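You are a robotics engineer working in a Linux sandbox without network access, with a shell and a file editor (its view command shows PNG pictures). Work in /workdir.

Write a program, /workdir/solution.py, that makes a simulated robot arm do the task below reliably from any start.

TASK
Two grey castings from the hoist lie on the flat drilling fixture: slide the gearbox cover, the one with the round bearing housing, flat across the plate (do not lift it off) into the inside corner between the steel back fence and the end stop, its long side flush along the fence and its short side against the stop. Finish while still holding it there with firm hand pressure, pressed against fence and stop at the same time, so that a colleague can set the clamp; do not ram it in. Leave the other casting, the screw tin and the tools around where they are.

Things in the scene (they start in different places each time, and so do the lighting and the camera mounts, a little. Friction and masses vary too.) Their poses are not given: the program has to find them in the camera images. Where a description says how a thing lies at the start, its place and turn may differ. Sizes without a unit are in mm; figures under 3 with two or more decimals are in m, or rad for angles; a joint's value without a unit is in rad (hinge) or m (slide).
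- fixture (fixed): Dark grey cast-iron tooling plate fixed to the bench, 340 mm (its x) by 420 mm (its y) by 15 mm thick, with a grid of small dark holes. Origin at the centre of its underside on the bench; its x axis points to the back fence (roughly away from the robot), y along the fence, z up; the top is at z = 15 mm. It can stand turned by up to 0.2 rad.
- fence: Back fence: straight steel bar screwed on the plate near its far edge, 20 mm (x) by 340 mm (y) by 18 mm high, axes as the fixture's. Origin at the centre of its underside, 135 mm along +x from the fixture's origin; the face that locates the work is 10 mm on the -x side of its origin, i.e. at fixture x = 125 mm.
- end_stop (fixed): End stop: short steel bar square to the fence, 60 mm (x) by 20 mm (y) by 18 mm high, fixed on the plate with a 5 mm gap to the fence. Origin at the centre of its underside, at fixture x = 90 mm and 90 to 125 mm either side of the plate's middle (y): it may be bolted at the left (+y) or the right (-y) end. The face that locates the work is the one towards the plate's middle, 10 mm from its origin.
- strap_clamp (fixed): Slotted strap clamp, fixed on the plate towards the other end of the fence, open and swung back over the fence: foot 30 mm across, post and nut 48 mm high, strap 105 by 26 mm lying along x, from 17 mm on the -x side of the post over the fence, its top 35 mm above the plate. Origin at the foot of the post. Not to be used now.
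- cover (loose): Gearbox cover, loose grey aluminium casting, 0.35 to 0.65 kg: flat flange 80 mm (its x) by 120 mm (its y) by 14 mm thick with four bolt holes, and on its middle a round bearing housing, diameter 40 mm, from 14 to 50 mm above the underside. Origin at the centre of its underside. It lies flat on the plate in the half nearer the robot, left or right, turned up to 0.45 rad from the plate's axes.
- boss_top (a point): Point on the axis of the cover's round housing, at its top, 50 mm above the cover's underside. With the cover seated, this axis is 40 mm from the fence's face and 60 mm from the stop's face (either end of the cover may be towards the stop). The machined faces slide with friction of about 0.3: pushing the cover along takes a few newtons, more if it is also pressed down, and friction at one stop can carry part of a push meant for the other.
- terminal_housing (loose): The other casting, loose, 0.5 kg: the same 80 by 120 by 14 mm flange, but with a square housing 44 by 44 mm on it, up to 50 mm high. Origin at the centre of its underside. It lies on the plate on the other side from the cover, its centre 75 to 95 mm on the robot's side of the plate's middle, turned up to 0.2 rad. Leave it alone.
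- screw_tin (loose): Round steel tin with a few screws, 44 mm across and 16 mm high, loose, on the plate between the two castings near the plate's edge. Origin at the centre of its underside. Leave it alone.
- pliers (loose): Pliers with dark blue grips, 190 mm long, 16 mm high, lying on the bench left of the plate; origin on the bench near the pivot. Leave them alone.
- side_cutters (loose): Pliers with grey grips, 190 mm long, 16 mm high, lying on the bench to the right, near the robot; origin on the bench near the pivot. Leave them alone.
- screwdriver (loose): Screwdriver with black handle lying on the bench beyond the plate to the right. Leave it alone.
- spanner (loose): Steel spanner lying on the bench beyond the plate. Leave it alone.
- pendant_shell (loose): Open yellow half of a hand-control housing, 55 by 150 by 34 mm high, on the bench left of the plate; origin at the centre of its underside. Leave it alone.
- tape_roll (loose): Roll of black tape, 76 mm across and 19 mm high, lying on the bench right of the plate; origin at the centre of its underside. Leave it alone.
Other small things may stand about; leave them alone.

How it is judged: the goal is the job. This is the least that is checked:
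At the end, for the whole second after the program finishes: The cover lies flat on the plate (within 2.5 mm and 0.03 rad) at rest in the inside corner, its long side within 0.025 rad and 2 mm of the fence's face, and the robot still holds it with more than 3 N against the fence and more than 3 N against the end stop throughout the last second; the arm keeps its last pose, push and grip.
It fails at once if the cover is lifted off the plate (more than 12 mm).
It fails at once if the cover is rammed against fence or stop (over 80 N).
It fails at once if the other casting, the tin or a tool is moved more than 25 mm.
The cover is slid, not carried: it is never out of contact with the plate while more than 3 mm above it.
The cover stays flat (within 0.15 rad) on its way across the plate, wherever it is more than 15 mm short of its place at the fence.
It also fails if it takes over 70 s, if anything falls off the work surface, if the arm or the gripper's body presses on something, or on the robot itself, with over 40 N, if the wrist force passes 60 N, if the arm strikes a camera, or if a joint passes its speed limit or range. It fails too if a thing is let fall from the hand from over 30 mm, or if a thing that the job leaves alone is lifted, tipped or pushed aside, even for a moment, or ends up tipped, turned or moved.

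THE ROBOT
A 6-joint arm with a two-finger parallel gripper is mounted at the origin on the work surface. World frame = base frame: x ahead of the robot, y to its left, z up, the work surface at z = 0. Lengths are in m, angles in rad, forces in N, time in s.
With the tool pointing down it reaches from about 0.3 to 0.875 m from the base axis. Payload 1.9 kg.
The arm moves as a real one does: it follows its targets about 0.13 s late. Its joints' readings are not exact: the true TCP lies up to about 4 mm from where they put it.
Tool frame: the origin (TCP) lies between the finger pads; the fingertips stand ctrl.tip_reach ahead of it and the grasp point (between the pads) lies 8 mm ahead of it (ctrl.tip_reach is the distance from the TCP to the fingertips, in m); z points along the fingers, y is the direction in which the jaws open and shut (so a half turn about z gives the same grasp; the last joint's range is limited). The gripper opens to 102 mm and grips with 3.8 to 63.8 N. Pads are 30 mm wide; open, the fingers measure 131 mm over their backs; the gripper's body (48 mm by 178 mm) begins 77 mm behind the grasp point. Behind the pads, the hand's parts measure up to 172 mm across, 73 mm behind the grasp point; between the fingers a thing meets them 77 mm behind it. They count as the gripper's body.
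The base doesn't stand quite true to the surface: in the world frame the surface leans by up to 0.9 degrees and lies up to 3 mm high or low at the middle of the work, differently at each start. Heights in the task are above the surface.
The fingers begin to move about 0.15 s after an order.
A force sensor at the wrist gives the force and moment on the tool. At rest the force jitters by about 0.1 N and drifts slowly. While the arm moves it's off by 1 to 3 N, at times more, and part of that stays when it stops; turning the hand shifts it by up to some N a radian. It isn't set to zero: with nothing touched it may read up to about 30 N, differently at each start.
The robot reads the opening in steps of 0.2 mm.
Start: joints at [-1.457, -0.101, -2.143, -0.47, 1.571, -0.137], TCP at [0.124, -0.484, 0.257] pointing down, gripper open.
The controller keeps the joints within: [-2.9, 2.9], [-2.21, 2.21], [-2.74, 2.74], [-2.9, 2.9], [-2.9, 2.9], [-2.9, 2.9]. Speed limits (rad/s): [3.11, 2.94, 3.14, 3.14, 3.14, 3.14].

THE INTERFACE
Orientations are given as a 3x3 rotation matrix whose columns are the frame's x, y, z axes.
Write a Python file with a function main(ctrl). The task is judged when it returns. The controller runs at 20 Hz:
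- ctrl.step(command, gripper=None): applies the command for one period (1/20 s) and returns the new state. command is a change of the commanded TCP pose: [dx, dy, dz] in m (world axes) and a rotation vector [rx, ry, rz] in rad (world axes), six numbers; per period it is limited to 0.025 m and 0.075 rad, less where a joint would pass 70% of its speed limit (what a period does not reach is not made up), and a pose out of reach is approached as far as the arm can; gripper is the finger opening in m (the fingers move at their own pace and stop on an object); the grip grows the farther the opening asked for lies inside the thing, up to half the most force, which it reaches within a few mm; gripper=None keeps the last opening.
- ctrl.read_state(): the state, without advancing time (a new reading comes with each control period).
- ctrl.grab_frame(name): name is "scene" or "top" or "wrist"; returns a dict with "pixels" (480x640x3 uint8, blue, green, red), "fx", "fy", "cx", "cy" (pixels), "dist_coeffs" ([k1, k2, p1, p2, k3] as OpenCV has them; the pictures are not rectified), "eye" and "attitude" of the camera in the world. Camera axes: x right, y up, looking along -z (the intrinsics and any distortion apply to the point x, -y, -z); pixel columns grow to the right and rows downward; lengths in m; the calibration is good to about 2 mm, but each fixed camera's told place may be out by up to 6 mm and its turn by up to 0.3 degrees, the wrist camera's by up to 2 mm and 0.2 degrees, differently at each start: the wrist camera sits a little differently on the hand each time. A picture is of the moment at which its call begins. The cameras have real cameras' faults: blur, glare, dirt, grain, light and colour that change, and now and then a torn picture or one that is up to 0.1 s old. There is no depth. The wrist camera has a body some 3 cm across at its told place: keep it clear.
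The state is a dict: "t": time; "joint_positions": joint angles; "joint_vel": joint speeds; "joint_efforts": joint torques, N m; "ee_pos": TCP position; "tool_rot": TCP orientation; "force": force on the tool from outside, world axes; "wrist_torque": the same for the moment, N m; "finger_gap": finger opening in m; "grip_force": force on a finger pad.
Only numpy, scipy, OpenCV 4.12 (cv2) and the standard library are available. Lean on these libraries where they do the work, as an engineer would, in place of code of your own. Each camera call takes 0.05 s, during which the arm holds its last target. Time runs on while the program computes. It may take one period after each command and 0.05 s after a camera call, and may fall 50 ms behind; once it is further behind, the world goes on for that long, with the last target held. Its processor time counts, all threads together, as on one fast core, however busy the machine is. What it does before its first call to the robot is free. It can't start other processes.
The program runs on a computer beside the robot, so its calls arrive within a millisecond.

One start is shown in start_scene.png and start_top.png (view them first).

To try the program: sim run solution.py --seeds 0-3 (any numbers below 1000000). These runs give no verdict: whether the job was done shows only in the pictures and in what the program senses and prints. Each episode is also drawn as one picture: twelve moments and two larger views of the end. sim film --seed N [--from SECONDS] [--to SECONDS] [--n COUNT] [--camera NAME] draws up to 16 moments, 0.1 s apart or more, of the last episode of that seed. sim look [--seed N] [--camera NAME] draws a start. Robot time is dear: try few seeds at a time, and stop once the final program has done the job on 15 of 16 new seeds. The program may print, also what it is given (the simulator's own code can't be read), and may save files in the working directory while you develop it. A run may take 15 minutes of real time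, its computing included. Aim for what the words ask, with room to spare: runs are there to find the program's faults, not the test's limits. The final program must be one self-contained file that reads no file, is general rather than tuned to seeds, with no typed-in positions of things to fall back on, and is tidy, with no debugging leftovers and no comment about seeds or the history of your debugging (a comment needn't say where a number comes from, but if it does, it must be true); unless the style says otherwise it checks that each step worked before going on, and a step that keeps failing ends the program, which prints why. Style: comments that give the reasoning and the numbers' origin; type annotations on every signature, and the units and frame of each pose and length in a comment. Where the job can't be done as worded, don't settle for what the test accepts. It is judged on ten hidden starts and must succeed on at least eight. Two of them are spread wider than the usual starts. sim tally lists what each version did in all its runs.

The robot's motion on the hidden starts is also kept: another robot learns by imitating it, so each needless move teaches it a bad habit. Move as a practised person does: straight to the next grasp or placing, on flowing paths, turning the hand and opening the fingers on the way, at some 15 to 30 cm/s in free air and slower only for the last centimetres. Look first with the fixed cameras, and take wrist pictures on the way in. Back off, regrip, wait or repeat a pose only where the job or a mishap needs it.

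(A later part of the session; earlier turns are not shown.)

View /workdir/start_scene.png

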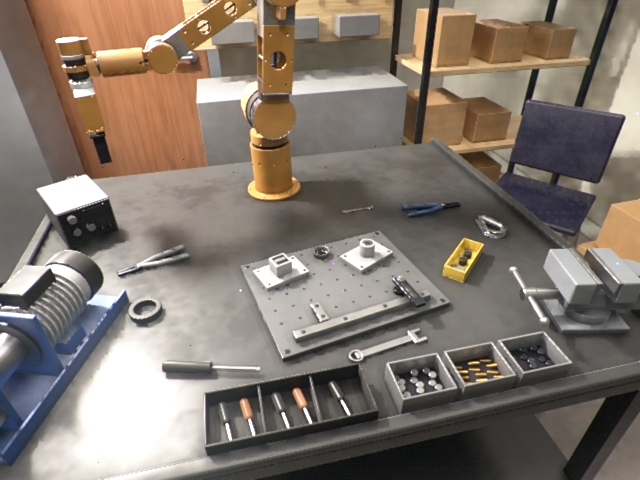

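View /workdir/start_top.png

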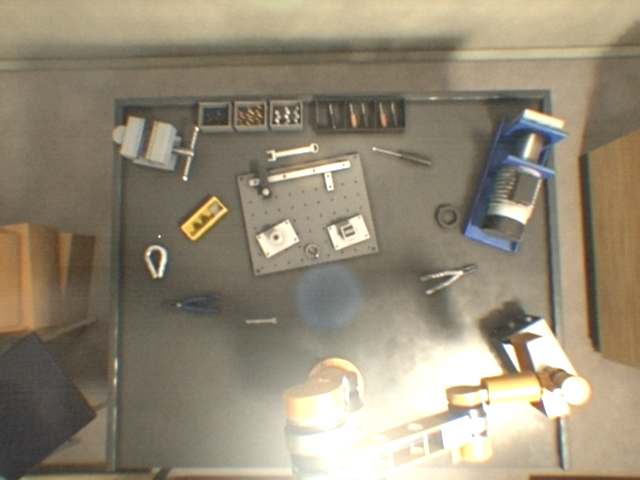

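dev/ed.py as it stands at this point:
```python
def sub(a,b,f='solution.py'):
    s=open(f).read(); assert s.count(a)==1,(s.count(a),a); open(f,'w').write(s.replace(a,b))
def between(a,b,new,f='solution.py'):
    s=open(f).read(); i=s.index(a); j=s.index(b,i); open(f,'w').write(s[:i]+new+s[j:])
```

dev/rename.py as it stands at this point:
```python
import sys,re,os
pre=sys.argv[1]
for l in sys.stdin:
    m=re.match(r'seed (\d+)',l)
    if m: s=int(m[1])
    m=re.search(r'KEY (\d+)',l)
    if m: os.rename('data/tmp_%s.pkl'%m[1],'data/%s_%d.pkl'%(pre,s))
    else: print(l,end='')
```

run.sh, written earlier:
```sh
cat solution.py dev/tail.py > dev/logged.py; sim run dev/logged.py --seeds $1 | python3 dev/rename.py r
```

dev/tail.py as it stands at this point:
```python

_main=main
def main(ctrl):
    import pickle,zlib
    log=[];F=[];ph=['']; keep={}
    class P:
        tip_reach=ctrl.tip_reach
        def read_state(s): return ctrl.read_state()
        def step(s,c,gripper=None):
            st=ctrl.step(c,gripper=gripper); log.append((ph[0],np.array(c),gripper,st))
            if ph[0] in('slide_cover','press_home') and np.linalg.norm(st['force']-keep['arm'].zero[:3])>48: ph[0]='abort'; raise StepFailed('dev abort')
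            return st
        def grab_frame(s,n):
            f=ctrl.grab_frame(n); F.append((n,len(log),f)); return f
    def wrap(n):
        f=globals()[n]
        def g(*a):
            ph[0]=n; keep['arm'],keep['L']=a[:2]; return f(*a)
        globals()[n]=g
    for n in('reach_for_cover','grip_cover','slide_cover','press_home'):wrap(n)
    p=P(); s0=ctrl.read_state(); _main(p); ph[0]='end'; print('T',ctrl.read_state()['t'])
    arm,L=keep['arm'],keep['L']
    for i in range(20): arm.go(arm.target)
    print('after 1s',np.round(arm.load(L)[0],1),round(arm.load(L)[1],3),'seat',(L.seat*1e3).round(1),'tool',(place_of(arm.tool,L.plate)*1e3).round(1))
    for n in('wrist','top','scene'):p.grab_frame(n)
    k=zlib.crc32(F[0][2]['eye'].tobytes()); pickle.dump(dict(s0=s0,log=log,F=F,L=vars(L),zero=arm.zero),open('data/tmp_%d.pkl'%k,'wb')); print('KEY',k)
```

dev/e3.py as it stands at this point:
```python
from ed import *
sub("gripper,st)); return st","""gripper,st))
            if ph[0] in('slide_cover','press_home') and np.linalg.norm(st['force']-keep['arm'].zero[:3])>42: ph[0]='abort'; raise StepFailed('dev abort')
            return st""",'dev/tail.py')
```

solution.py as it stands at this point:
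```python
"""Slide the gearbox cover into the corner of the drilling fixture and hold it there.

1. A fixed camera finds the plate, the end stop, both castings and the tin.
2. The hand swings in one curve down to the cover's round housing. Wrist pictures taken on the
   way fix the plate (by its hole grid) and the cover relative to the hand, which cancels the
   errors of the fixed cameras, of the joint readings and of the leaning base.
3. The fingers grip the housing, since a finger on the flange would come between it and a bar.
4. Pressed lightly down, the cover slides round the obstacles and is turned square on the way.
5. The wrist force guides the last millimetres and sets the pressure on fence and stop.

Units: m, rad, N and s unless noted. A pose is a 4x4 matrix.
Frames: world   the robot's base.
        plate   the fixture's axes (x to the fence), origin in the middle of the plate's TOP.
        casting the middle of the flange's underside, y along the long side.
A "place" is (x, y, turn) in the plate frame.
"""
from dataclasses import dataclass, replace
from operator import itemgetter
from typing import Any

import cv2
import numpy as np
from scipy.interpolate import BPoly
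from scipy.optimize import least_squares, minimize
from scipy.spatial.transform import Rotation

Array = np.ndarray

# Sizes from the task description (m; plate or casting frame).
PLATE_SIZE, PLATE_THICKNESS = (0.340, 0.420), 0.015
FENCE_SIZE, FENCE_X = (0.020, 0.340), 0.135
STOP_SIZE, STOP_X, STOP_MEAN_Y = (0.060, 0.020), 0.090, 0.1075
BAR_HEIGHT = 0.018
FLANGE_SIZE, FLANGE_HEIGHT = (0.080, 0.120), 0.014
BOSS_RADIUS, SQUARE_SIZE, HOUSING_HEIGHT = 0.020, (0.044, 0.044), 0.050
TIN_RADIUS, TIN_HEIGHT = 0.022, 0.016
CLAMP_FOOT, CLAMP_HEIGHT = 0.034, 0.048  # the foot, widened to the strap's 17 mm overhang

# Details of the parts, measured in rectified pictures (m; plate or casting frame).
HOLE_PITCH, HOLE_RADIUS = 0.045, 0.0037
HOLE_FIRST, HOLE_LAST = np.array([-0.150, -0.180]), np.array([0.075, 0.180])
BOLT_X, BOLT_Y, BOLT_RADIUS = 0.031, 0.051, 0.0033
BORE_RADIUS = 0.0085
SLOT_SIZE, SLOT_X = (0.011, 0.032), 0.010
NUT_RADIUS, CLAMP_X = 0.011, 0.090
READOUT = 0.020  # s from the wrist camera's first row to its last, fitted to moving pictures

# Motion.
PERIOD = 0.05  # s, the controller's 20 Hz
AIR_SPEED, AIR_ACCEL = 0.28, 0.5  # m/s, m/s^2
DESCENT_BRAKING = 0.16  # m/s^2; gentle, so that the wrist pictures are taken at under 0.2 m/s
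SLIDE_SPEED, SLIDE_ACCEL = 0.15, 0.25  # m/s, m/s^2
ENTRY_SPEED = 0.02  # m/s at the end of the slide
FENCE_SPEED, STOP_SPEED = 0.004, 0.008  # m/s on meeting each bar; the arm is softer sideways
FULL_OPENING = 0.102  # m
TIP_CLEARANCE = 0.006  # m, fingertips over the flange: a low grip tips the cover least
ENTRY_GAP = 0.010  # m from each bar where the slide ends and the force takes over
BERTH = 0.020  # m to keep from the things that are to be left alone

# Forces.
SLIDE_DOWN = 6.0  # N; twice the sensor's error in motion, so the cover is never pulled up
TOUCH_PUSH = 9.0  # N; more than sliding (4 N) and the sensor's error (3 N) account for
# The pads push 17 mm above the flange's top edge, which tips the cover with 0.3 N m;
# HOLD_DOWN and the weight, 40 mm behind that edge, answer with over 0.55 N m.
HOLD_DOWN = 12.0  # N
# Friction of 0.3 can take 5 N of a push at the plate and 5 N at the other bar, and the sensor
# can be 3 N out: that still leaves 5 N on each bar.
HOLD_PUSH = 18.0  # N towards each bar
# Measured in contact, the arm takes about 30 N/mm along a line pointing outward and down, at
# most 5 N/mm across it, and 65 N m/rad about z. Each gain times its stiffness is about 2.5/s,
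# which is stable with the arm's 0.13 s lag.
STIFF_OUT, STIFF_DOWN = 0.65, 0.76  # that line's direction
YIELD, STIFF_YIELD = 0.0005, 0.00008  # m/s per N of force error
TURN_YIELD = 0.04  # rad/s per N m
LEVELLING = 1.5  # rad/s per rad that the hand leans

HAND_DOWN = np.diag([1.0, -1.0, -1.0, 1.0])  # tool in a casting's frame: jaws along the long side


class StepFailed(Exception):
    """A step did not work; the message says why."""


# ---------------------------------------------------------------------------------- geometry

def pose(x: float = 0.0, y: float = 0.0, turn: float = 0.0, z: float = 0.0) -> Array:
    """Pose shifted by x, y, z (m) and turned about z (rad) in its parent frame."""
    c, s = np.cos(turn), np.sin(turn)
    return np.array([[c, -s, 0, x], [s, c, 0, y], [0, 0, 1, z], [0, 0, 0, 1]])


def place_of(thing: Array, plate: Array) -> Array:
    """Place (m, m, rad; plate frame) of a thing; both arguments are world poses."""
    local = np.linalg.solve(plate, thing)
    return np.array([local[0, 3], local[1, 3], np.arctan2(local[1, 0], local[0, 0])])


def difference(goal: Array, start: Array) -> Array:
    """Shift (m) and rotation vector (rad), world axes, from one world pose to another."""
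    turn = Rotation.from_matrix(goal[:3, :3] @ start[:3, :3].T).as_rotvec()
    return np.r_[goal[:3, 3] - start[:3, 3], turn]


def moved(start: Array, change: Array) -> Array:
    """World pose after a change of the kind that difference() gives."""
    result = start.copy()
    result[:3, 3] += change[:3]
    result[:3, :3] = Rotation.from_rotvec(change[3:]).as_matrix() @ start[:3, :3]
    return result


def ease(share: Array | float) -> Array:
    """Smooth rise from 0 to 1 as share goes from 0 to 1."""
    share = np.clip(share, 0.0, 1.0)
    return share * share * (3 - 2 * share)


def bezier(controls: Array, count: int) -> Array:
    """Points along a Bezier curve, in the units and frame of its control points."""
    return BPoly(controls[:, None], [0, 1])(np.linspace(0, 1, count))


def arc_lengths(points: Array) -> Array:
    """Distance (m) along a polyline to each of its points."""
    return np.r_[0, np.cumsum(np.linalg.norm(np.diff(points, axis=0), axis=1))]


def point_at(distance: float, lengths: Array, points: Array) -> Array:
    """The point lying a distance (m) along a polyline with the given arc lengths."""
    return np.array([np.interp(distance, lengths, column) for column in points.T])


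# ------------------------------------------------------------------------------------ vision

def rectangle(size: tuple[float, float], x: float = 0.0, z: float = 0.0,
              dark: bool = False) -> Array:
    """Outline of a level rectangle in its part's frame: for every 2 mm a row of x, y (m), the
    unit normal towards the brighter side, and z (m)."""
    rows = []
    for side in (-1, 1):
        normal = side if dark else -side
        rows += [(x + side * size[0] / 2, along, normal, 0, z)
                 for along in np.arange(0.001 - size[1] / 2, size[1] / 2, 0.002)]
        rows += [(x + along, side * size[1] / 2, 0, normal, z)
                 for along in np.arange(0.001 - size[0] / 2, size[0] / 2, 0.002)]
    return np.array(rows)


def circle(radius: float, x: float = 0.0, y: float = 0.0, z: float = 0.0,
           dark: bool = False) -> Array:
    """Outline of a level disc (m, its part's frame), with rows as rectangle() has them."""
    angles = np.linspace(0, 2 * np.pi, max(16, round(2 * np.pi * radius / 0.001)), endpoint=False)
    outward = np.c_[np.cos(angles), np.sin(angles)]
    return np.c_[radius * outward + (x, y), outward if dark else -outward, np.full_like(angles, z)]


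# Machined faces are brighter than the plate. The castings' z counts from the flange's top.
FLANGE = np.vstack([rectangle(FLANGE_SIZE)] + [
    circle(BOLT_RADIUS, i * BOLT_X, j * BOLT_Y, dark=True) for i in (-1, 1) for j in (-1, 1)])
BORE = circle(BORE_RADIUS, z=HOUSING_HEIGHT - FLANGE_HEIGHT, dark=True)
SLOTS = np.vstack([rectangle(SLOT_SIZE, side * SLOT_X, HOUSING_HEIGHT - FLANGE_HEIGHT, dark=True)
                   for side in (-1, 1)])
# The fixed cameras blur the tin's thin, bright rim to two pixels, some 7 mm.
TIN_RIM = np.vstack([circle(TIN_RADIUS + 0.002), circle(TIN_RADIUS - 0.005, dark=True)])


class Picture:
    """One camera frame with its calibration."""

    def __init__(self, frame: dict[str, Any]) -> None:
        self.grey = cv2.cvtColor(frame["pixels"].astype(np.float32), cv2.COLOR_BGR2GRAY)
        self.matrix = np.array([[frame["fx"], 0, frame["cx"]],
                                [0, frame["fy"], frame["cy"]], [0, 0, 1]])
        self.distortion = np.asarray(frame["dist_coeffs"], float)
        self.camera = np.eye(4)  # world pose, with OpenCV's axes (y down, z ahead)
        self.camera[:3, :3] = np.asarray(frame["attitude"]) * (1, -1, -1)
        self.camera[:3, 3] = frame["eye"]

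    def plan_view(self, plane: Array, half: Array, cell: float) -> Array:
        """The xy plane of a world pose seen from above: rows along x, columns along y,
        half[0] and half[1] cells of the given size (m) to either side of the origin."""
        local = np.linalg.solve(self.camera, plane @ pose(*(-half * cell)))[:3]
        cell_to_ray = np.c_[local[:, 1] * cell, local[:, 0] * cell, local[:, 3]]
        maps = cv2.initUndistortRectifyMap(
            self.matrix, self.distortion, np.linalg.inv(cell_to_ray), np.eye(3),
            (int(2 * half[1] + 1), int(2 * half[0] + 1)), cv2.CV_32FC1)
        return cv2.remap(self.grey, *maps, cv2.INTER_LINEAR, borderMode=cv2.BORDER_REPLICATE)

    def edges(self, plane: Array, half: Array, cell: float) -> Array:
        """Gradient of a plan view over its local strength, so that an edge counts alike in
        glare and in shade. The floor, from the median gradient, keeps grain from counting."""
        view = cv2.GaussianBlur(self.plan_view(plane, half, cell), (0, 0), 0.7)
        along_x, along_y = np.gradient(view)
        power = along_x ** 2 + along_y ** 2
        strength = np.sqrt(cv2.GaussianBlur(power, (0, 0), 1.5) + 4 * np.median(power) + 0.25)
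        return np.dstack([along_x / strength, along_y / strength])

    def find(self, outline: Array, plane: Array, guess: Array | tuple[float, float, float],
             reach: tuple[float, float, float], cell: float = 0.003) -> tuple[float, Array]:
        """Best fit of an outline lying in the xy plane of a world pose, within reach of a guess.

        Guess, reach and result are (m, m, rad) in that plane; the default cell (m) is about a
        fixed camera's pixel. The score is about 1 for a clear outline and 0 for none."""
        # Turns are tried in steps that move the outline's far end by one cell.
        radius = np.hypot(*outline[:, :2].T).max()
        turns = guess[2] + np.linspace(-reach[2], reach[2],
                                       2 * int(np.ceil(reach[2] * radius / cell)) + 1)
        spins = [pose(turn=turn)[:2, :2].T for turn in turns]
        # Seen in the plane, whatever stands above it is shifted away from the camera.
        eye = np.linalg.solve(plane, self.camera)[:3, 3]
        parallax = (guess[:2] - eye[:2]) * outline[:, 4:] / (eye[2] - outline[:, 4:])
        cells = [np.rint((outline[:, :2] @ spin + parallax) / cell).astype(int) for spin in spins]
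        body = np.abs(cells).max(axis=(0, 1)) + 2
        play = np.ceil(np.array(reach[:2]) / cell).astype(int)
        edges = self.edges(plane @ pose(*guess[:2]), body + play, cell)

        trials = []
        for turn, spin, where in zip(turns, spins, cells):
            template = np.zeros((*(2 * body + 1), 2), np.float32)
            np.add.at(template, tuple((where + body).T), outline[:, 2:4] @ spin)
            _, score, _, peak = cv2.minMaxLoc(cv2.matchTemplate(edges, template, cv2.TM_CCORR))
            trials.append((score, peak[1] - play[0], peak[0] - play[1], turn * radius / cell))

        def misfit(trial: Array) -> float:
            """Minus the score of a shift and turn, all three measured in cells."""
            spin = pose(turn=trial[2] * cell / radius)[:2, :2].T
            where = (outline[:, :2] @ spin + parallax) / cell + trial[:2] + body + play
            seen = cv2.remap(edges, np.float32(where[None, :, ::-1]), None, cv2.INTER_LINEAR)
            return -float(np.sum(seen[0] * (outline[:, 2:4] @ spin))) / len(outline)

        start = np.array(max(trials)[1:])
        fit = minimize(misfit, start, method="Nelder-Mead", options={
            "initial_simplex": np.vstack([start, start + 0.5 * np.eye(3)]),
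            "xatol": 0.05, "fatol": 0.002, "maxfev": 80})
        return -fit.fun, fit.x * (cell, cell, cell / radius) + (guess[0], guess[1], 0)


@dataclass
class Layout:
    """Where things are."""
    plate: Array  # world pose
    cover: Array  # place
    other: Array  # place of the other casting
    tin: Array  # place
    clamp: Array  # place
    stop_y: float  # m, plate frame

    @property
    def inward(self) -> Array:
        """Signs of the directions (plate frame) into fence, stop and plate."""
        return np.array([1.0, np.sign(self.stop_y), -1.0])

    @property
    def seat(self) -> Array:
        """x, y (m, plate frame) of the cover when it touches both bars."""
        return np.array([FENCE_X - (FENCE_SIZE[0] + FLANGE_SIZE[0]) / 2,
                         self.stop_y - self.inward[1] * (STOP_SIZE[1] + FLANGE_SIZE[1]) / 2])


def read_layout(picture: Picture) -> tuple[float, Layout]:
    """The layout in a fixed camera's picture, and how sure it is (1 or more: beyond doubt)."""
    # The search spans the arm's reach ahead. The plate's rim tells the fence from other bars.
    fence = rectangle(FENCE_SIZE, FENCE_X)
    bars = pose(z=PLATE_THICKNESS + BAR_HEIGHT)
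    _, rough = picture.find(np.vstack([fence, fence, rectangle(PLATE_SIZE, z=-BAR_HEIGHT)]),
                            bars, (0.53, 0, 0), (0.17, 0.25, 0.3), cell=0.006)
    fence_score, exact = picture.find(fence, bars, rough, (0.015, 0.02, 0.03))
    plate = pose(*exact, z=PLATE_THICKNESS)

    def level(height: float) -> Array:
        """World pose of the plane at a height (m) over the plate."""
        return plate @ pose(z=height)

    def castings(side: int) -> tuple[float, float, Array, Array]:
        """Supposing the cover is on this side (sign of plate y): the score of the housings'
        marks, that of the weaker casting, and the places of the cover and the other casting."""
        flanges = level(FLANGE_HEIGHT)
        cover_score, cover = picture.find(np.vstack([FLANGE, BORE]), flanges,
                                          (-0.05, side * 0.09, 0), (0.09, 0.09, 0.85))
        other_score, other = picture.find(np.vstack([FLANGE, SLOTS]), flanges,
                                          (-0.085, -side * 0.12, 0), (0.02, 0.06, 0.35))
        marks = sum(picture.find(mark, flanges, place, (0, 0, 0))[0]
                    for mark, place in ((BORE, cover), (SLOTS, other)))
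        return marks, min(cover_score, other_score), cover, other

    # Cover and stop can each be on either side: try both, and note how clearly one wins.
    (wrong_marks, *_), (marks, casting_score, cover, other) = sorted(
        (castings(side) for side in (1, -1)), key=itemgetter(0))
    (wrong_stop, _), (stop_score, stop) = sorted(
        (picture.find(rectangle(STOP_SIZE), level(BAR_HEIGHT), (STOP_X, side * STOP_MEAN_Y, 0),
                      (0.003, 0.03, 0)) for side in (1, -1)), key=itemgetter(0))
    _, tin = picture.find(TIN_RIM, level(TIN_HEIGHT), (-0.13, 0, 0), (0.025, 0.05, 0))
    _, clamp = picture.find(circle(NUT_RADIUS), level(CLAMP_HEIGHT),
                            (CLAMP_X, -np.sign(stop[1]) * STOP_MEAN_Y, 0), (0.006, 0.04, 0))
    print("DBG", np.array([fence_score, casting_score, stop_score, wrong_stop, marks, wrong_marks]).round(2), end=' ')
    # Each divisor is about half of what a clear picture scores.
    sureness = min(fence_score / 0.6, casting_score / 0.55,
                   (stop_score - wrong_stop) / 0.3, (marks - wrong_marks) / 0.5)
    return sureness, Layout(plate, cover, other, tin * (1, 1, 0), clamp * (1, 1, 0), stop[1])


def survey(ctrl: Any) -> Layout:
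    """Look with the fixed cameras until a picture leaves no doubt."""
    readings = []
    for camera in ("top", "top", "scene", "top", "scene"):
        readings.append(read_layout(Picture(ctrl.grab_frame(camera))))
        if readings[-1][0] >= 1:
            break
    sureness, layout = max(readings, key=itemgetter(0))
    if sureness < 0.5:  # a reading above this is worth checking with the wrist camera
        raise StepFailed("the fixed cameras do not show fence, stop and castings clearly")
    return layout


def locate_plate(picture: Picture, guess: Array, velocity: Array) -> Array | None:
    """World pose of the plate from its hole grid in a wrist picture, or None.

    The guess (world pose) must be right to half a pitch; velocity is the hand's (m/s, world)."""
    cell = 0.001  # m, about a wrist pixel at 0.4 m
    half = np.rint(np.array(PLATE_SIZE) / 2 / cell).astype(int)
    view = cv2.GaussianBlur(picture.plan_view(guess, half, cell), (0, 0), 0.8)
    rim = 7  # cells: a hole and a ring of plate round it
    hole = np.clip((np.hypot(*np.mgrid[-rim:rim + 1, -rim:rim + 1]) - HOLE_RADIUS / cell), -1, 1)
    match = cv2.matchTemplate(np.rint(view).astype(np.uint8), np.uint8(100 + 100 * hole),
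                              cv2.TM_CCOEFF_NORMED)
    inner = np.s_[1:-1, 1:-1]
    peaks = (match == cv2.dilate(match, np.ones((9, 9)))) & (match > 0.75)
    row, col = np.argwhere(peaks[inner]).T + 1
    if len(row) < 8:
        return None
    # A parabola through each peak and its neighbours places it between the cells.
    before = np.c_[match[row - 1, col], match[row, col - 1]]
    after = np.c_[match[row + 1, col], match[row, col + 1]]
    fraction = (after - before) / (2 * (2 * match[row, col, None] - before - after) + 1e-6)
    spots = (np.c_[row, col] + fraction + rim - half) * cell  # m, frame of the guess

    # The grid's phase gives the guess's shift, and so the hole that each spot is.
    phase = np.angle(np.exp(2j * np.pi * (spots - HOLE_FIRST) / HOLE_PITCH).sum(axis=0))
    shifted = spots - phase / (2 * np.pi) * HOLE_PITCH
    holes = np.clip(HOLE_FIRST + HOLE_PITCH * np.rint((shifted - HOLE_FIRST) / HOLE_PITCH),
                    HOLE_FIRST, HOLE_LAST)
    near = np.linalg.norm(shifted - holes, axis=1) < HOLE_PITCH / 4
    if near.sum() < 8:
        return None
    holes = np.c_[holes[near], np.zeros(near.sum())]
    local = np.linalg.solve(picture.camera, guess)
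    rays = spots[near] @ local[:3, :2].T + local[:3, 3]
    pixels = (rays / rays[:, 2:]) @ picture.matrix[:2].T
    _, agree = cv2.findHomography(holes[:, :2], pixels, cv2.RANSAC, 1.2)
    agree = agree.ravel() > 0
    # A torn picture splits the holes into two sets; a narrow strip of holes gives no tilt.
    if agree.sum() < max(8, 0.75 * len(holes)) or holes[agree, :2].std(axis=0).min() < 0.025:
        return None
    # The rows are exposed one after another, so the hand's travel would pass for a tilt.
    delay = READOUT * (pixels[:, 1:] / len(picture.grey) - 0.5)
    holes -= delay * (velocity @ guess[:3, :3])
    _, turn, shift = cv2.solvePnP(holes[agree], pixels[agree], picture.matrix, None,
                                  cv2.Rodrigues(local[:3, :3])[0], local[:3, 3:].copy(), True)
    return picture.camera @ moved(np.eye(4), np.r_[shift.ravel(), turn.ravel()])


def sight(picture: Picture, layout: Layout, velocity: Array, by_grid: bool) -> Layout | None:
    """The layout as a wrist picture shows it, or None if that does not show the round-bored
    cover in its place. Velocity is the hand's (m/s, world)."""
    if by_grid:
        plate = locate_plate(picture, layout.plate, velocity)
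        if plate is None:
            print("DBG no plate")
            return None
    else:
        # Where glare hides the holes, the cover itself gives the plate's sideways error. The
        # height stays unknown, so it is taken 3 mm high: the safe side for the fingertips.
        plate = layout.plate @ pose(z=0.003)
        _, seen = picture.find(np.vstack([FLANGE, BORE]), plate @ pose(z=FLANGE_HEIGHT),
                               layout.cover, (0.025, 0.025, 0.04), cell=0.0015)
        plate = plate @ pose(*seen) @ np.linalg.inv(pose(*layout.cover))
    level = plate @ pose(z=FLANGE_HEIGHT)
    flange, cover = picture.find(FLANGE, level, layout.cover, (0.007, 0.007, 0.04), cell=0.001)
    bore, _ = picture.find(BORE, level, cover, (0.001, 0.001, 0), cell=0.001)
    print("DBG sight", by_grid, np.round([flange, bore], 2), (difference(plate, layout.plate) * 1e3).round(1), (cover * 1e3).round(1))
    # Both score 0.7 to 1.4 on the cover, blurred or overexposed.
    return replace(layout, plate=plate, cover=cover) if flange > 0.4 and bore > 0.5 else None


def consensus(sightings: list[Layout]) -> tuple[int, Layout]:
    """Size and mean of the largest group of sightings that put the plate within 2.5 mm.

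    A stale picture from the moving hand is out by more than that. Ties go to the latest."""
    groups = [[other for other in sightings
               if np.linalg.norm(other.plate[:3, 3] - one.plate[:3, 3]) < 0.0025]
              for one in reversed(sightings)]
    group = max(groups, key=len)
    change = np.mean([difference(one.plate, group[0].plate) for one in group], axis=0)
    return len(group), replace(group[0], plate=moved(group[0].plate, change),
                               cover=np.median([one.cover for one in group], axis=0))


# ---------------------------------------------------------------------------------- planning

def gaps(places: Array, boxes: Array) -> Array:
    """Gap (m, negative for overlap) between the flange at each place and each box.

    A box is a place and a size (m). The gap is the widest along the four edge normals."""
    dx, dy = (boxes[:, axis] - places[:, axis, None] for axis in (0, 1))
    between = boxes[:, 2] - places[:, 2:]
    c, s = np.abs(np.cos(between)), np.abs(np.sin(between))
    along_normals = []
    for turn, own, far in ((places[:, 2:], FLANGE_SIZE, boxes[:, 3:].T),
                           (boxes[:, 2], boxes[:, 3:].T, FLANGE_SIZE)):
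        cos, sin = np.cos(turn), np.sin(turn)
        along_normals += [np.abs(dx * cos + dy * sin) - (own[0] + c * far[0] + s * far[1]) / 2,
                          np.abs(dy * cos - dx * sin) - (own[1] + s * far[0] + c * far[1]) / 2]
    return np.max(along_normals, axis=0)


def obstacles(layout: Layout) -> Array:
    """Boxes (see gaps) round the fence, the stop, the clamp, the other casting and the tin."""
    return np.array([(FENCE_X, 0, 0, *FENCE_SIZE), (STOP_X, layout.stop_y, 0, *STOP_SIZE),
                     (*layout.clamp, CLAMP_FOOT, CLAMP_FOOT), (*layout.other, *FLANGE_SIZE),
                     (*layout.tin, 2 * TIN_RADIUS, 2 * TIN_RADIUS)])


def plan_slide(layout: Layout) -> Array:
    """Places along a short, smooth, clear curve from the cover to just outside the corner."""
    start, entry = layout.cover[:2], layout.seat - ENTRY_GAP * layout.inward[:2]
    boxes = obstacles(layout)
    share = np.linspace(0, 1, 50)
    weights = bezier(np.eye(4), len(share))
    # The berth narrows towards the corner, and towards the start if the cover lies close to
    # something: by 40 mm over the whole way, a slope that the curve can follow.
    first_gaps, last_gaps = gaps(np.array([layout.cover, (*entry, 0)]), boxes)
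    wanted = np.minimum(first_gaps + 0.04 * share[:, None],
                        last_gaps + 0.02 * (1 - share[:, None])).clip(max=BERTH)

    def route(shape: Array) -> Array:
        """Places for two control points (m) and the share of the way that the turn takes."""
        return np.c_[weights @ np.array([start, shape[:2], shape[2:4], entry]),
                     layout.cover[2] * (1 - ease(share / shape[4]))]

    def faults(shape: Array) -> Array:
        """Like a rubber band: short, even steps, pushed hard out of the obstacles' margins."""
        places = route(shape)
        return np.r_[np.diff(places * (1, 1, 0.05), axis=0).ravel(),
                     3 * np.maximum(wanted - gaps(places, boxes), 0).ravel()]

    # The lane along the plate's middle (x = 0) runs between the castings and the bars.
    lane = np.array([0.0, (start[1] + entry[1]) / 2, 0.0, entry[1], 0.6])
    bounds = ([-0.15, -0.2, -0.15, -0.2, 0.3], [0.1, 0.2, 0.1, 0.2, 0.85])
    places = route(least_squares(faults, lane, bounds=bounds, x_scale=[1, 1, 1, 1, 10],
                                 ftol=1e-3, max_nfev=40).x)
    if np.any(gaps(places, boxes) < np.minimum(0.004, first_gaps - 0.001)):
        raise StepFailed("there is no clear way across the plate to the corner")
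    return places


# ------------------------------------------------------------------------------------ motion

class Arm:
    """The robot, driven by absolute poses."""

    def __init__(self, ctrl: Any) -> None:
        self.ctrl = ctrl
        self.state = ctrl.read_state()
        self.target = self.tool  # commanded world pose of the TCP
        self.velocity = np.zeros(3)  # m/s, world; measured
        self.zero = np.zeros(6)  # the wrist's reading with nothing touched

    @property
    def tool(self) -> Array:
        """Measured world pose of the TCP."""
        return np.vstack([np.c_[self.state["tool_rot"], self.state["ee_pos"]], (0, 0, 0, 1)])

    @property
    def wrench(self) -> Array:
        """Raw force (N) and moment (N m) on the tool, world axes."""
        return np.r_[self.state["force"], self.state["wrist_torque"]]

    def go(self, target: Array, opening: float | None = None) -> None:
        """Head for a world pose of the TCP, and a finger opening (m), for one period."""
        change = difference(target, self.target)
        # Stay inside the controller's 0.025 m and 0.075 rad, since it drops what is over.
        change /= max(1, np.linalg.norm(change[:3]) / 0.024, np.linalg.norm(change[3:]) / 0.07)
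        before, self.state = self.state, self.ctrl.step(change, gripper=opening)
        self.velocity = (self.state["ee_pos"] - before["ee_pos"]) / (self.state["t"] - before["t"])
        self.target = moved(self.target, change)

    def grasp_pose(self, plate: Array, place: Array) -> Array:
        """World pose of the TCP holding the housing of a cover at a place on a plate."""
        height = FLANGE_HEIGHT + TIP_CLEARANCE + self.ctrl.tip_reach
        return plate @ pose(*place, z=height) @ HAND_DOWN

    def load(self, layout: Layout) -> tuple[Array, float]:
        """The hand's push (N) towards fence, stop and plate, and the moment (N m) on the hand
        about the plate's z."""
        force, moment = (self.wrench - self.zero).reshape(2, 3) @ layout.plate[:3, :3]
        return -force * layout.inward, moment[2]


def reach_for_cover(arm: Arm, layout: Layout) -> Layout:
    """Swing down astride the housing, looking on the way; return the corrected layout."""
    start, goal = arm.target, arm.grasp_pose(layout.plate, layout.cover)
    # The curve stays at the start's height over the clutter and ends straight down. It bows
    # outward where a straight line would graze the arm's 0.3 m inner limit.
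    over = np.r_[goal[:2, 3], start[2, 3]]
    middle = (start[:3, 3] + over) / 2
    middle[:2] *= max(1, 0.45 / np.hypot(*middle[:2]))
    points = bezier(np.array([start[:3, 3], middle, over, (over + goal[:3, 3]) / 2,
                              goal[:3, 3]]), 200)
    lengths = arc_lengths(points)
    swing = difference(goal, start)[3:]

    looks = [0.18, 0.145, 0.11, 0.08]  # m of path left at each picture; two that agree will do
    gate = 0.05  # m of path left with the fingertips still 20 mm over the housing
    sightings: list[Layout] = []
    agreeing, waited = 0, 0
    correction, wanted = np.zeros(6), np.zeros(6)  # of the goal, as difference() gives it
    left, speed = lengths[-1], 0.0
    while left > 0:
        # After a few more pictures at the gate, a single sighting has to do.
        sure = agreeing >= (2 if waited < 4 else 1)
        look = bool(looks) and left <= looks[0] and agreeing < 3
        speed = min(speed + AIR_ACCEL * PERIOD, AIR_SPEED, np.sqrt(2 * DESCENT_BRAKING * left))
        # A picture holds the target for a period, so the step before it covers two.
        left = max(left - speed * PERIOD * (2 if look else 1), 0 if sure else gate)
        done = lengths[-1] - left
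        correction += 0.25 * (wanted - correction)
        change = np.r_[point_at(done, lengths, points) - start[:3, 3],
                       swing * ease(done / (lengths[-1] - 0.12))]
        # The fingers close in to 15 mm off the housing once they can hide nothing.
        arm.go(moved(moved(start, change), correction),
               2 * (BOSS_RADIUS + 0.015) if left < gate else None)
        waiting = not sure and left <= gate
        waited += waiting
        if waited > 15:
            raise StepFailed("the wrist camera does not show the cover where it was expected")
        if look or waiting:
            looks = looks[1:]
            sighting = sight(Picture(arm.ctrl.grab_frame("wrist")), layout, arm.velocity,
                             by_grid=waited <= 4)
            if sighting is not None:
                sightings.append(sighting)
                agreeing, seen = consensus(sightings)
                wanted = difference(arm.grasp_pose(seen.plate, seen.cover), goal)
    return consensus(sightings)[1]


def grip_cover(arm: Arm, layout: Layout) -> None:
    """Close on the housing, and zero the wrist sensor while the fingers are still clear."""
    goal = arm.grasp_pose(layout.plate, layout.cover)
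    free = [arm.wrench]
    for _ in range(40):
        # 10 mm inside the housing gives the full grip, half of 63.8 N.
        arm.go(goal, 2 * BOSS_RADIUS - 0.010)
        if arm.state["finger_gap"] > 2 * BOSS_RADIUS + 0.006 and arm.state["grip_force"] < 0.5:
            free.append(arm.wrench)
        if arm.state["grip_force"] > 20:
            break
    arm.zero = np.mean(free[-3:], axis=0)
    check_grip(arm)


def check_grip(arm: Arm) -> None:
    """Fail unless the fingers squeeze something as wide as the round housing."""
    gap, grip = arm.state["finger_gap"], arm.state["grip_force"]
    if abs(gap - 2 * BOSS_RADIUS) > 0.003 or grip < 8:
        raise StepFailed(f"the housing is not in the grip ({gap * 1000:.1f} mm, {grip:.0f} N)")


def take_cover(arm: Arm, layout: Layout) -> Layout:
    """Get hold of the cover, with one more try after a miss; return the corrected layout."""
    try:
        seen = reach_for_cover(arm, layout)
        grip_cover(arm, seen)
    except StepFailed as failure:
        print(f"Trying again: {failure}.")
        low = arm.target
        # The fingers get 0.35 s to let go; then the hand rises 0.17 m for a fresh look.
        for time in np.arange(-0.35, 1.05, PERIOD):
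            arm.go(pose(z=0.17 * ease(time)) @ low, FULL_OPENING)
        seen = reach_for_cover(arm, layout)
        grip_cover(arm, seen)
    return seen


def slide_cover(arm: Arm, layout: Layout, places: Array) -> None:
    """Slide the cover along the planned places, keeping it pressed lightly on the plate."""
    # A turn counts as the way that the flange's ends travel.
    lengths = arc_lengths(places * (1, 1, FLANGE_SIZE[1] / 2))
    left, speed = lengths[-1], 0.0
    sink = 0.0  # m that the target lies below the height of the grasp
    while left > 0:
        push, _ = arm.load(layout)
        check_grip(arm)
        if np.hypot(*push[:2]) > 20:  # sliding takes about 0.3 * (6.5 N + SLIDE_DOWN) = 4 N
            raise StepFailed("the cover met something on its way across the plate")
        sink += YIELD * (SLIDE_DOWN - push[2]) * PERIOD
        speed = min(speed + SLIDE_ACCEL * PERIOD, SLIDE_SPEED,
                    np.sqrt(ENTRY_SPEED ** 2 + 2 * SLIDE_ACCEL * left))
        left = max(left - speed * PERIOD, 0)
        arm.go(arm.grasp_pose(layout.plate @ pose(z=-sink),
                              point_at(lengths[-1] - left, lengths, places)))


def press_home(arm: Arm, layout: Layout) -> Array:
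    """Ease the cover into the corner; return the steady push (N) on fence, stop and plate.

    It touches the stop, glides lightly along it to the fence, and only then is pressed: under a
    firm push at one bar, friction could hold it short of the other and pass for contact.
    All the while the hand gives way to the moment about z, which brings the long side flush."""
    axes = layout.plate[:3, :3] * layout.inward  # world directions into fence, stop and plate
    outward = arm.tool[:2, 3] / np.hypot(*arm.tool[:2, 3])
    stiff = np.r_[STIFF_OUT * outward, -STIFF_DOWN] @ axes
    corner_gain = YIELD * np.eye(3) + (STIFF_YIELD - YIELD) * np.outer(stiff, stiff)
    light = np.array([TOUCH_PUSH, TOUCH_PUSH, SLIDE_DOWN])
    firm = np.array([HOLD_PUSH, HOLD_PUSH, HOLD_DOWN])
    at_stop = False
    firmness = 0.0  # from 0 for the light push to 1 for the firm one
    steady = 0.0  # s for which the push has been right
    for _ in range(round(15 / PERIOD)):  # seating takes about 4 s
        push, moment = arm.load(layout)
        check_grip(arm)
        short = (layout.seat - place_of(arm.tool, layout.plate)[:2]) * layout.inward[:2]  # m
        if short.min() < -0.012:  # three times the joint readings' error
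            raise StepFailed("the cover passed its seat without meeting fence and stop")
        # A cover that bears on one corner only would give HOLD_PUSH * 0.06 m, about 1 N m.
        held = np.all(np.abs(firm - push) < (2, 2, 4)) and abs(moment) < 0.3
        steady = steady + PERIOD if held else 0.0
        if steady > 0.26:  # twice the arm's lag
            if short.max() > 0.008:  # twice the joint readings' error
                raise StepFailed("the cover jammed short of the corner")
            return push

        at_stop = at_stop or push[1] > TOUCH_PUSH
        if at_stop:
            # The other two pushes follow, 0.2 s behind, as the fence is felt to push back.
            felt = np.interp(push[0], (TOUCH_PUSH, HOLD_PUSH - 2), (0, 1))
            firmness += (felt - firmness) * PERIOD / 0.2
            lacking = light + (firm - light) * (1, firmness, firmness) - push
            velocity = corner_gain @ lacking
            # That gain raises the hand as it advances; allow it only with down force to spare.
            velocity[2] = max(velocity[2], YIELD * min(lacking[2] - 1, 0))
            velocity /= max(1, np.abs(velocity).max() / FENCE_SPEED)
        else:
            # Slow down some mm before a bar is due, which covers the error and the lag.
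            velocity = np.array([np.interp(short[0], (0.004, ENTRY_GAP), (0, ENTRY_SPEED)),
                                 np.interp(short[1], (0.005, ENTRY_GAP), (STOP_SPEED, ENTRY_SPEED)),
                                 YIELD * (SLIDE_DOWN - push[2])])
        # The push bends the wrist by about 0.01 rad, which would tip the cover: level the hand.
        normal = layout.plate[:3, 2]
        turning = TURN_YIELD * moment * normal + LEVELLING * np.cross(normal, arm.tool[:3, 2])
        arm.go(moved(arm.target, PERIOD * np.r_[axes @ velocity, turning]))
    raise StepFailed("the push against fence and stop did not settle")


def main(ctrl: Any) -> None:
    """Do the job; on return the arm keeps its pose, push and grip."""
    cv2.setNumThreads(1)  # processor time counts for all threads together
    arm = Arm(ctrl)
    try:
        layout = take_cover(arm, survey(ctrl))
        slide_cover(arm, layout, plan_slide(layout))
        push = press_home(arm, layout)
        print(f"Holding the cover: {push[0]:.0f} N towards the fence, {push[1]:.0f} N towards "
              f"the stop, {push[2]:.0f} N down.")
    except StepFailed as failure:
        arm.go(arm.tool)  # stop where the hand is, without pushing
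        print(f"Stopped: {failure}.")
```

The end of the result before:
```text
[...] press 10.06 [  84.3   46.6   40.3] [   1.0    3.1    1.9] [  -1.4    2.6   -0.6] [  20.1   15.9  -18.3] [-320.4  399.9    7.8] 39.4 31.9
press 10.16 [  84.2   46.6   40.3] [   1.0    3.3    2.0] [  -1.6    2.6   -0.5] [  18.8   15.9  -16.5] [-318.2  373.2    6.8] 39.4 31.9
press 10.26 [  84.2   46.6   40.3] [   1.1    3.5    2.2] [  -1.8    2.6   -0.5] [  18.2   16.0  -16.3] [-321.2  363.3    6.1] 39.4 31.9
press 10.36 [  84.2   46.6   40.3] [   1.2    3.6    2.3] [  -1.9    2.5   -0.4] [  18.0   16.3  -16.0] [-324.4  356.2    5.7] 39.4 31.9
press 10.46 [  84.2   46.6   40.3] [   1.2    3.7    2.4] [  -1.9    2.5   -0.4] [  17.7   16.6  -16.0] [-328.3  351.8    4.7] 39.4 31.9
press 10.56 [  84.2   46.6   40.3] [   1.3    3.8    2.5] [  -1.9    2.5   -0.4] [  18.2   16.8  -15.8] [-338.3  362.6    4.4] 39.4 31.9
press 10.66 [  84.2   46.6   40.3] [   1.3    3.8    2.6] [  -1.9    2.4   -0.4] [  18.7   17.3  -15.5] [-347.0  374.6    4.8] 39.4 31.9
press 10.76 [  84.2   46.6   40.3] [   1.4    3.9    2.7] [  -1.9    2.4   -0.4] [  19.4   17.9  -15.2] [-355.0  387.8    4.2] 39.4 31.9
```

```bash
cd /workdir; sed -i '/print("DBG/d' solution.py; cat > dev/e7.py <<'E'
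from ed import *
sub('("top", "top", "scene", "top", "scene")','("top", "scene", "top")')
sub('casting_score / 0.55','casting_score / 0.5')
sub('(0.007, 0.007, 0.04), cell=0.001','(0.010, 0.010, 0.04), cell=0.001')
sub('''        waiting = not sure''','''        if left >= gate:
            arm.zero = arm.wrench
        elif np.linalg.norm(arm.load(layout)[0]) > TOUCH_PUSH:
            raise StepFailed("the fingers met something on the way down")
        waiting = not sure''')
sub('low = arm.target','low = arm.tool')
sub('seating takes about 4 s','seating takes about 5 s')
sub("    for n in('reach_for","""    _s=sight
    def sg(p,L,v,by_grid):
        r=_s(p,L,v,by_grid); print('S',by_grid,None if r is None else (difference(r.plate,L.plate)*1e3).round(0),end='; '); return r
    globals()['sight']=sg
    for n in('reach_for""",'dev/tail.py')
E
python3 dev/e7.py; sh dev/run.sh 100-105 | grep -v -e drawn -e printed
cat > dev/fault.py <<'E'

def locate_plate(*a): return None
_g=grip_cover; _n=[]
def grip_cover(a,l):
    _g(a,l); _n.append(1)
    if len(_n)==1: raise StepFailed('injected miss')
E
cat solution.py dev/fault.py dev/tail.py > dev/logged.py; sim run dev/logged.py --seeds 11 | python3 dev/rename.py r; python3 dev/chk.py 100 101 102 103 104 105 11
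```

View /workdir/pics/a.png

```text
seed 100: ran (13.34 s, 0.14 s of it while the program computed)
  peaks (forces smoothed over 0.04 s; joint_speed as a share of its limit): {'wrist_N': 32.46, 'joint_speed': 0.27}
    S True [ -1.   9.  -3.  -3.  15. -10.]; S True [ -1.   9.  -3.  -2.  17. -10.]; S True [ -1.   8.  -3.  -4.  16. -10.]; Holding the cover: 18 N towards the fence, 16 N towards the stop, 12 N down.
    T 10.8917
    after 1s [17.3 17.1 11.1] -0.01 seat [ 85. -36.] tool [ 85.7 -34.6   2.1]
seed 101: ran (12.86 s, 0.16 s of it while the program computed)
  peaks (forces smoothed over 0.04 s; joint_speed as a share of its limit): {'wrist_N': 33.77, 'joint_speed': 0.23}
    S True [-4.  5. -3. -4. -8. -5.]; S True [-4.  5. -3. -3. -5. -6.]; S True [-4.  4. -2. -4. -4. -7.]; Holding the cover: 19 N towards the fence, 17 N towards the stop, 14 N down.
    T 10.4083
    after 1s [18.2 16.8 13.2] -0.034 seat [ 85.  -33.6] tool [ 85.2 -37.    3.7]
seed 102: ran (12.83 s, 0.18 s of it while the program computed)
  peaks (forces smoothed over 0.04 s; joint_speed as a share of its limit): {'wrist_N': 31.26, 'joint_speed': 0.34}
    S True [-8. -2. -6. 10.  5. -4.]; S True [-8. -2. -6. 10.  7. -5.]; S True [-8. -2. -5. 10.  4. -6.]; Holding the cover: 16 N towards the fence, 17 N towards the stop, 11 N down.
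    T 10.3833
    after 1s [16.  16.8 10.4] -0.032 seat [ 85.  -35.5] tool [ 86.  -36.8   2.5]
seed 103: ran (12.42 s, 0.17 s of it while the program computed)
  peaks (forces smoothed over 0.04 s; joint_speed as a share of its limit): {'wrist_N': 32.35, 'joint_speed': 0.27}
    S True [ -3. -10.  -5.   4.  -3. -10.]; S True [ -3. -10.  -5.   6.  -3. -10.]; S True [ -3. -10.  -4.   3.   1. -11.]; Holding the cover: 18 N towards the fence, 17 N towards the stop, 11 N down.
    T 9.975
    after 1s [18.2 16.9 11.9] -0.047 seat [ 85.  -30.2] tool [ 85.  -30.6   2.1]
seed 104: ran (12.98 s, 0.13 s of it while the program computed)
  peaks (forces smoothed over 0.04 s; joint_speed as a share of its limit): {'wrist_N': 34.37, 'joint_speed': 0.25}
    S True [ 3. -2. -2.  5. 15. -4.]; S True [ 3. -2. -2.  4. 13. -4.]; S True [ 3. -2. -2.  5. 15. -4.]; Holding the cover: 18 N towards the fence, 17 N towards the stop, 15 N down.
    T 10.5333
    after 1s [18.2 16.7 15. ] 0.05 seat [85.  48.8] tool [85.4 50.3 -1. ]
seed 105: ran (14.07 s, 0.33 s of it while the program computed)
  peaks (forces smoothed over 0.04 s; joint_speed as a share of its limit): {'wrist_N': 31.61, 'joint_speed': 0.24}
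    S True [ 2. -1. -1.  1. 16.  3.]; S True [ 2. -1. -0. -2. 15.  3.]; S True [ 3. -1. -0. -2. 14.  3.]; Holding the cover: 19 N towards the fence, 17 N towards the stop, 12 N down.
    T 11.625
    after 1s [18.2 17.4 11.3] 0.019 seat [85.  40.5] tool [85.8 41.   0.9]
6 run
seed 11: ran (17.17 s, 0.57 s of it while the program computed)
  peaks (forces smoothed over 0.04 s; joint_speed as a share of its limit): {'wrist_N': 31.84, 'joint_speed': 0.36}
  printed:
    S True None; S True None; S True None; S True None; S True None; S True None; S True None; S True None; S False [  8.   3.   3.   0.   0. -11.]; Trying again: injected miss.
    S True None; S True None; S True None; S True None; S True None; S True None; S True None; S True None; S False [ 9. -3.  3.  0.  0. -6.]; Holding the cover: 19 N towards the fence, 19 N towards the stop, 11 N down.
    T 14.725
    after 1s [18.2 19.4 10.9] -0.023 seat [85.  57.5] tool [80.3 60.5  8.5]
seed 11 drawn, picture: /workdir/pics/film_44_11.png
1 run
100 sc 1.1 0.9 1.1 gap fence 0.3 stop 0.6 mm, turn -1 mrad minF [17.  16.8 11.1] min down 1.3 dz slide 0.4 press 0.1 drag 3.5 seat 4.3s pics 4 T 10.9
101 sc 1.2 1.0 1.1 gap fence 0.7 stop 0.4 mm, turn -0 mrad minF [18.2 16.6 13.1] min down 4.6 dz slide 0.5 press 0.1 drag 3.3 seat 4.8s pics 4 T 10.4
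102 sc 1.1 0.8 0.5 gap fence 0.8 stop 0.2 mm, turn -1 mrad minF [15.8 16.7 10.4] min down 4.5 dz slide 0.5 press 0.1 drag 2.4 seat 4.5s pics 4 T 10.4
103 sc 1.3 1.0 1.0 gap fence 0.5 stop 0.5 mm, turn -3 mrad minF [18.  16.6 11.7] min down 2.7 dz slide 0.1 press 0.1 drag 3.6 seat 4.4s pics 4 T 10.0
104 sc 1.2 0.8 1.0 gap fence 0.7 stop 1.0 mm, turn 0 mrad minF [18.  16.7 15. ] min down 2.2 dz slide 0.4 press 0.1 drag 3.3 seat 4.3s pics 4 T 10.5
105 sc 1.1 0.9 1.0 gap fence 0.5 stop 1.1 mm, turn 3 mrad minF [18.  17.2 11.1] min down 3.2 dz slide 0.6 press 0.1 drag 3.6 seat 4.9s pics 5 T 11.6
11 sc 0.8 0.8 0.8 gap fence -3.4 stop 1.0 mm, turn 68 mrad minF [18.1 19.2 10.6] min down 3.7 dz slide -0.0 press -0.1 drag 3.3 seat 4.6s pics 21 T 14.7
```

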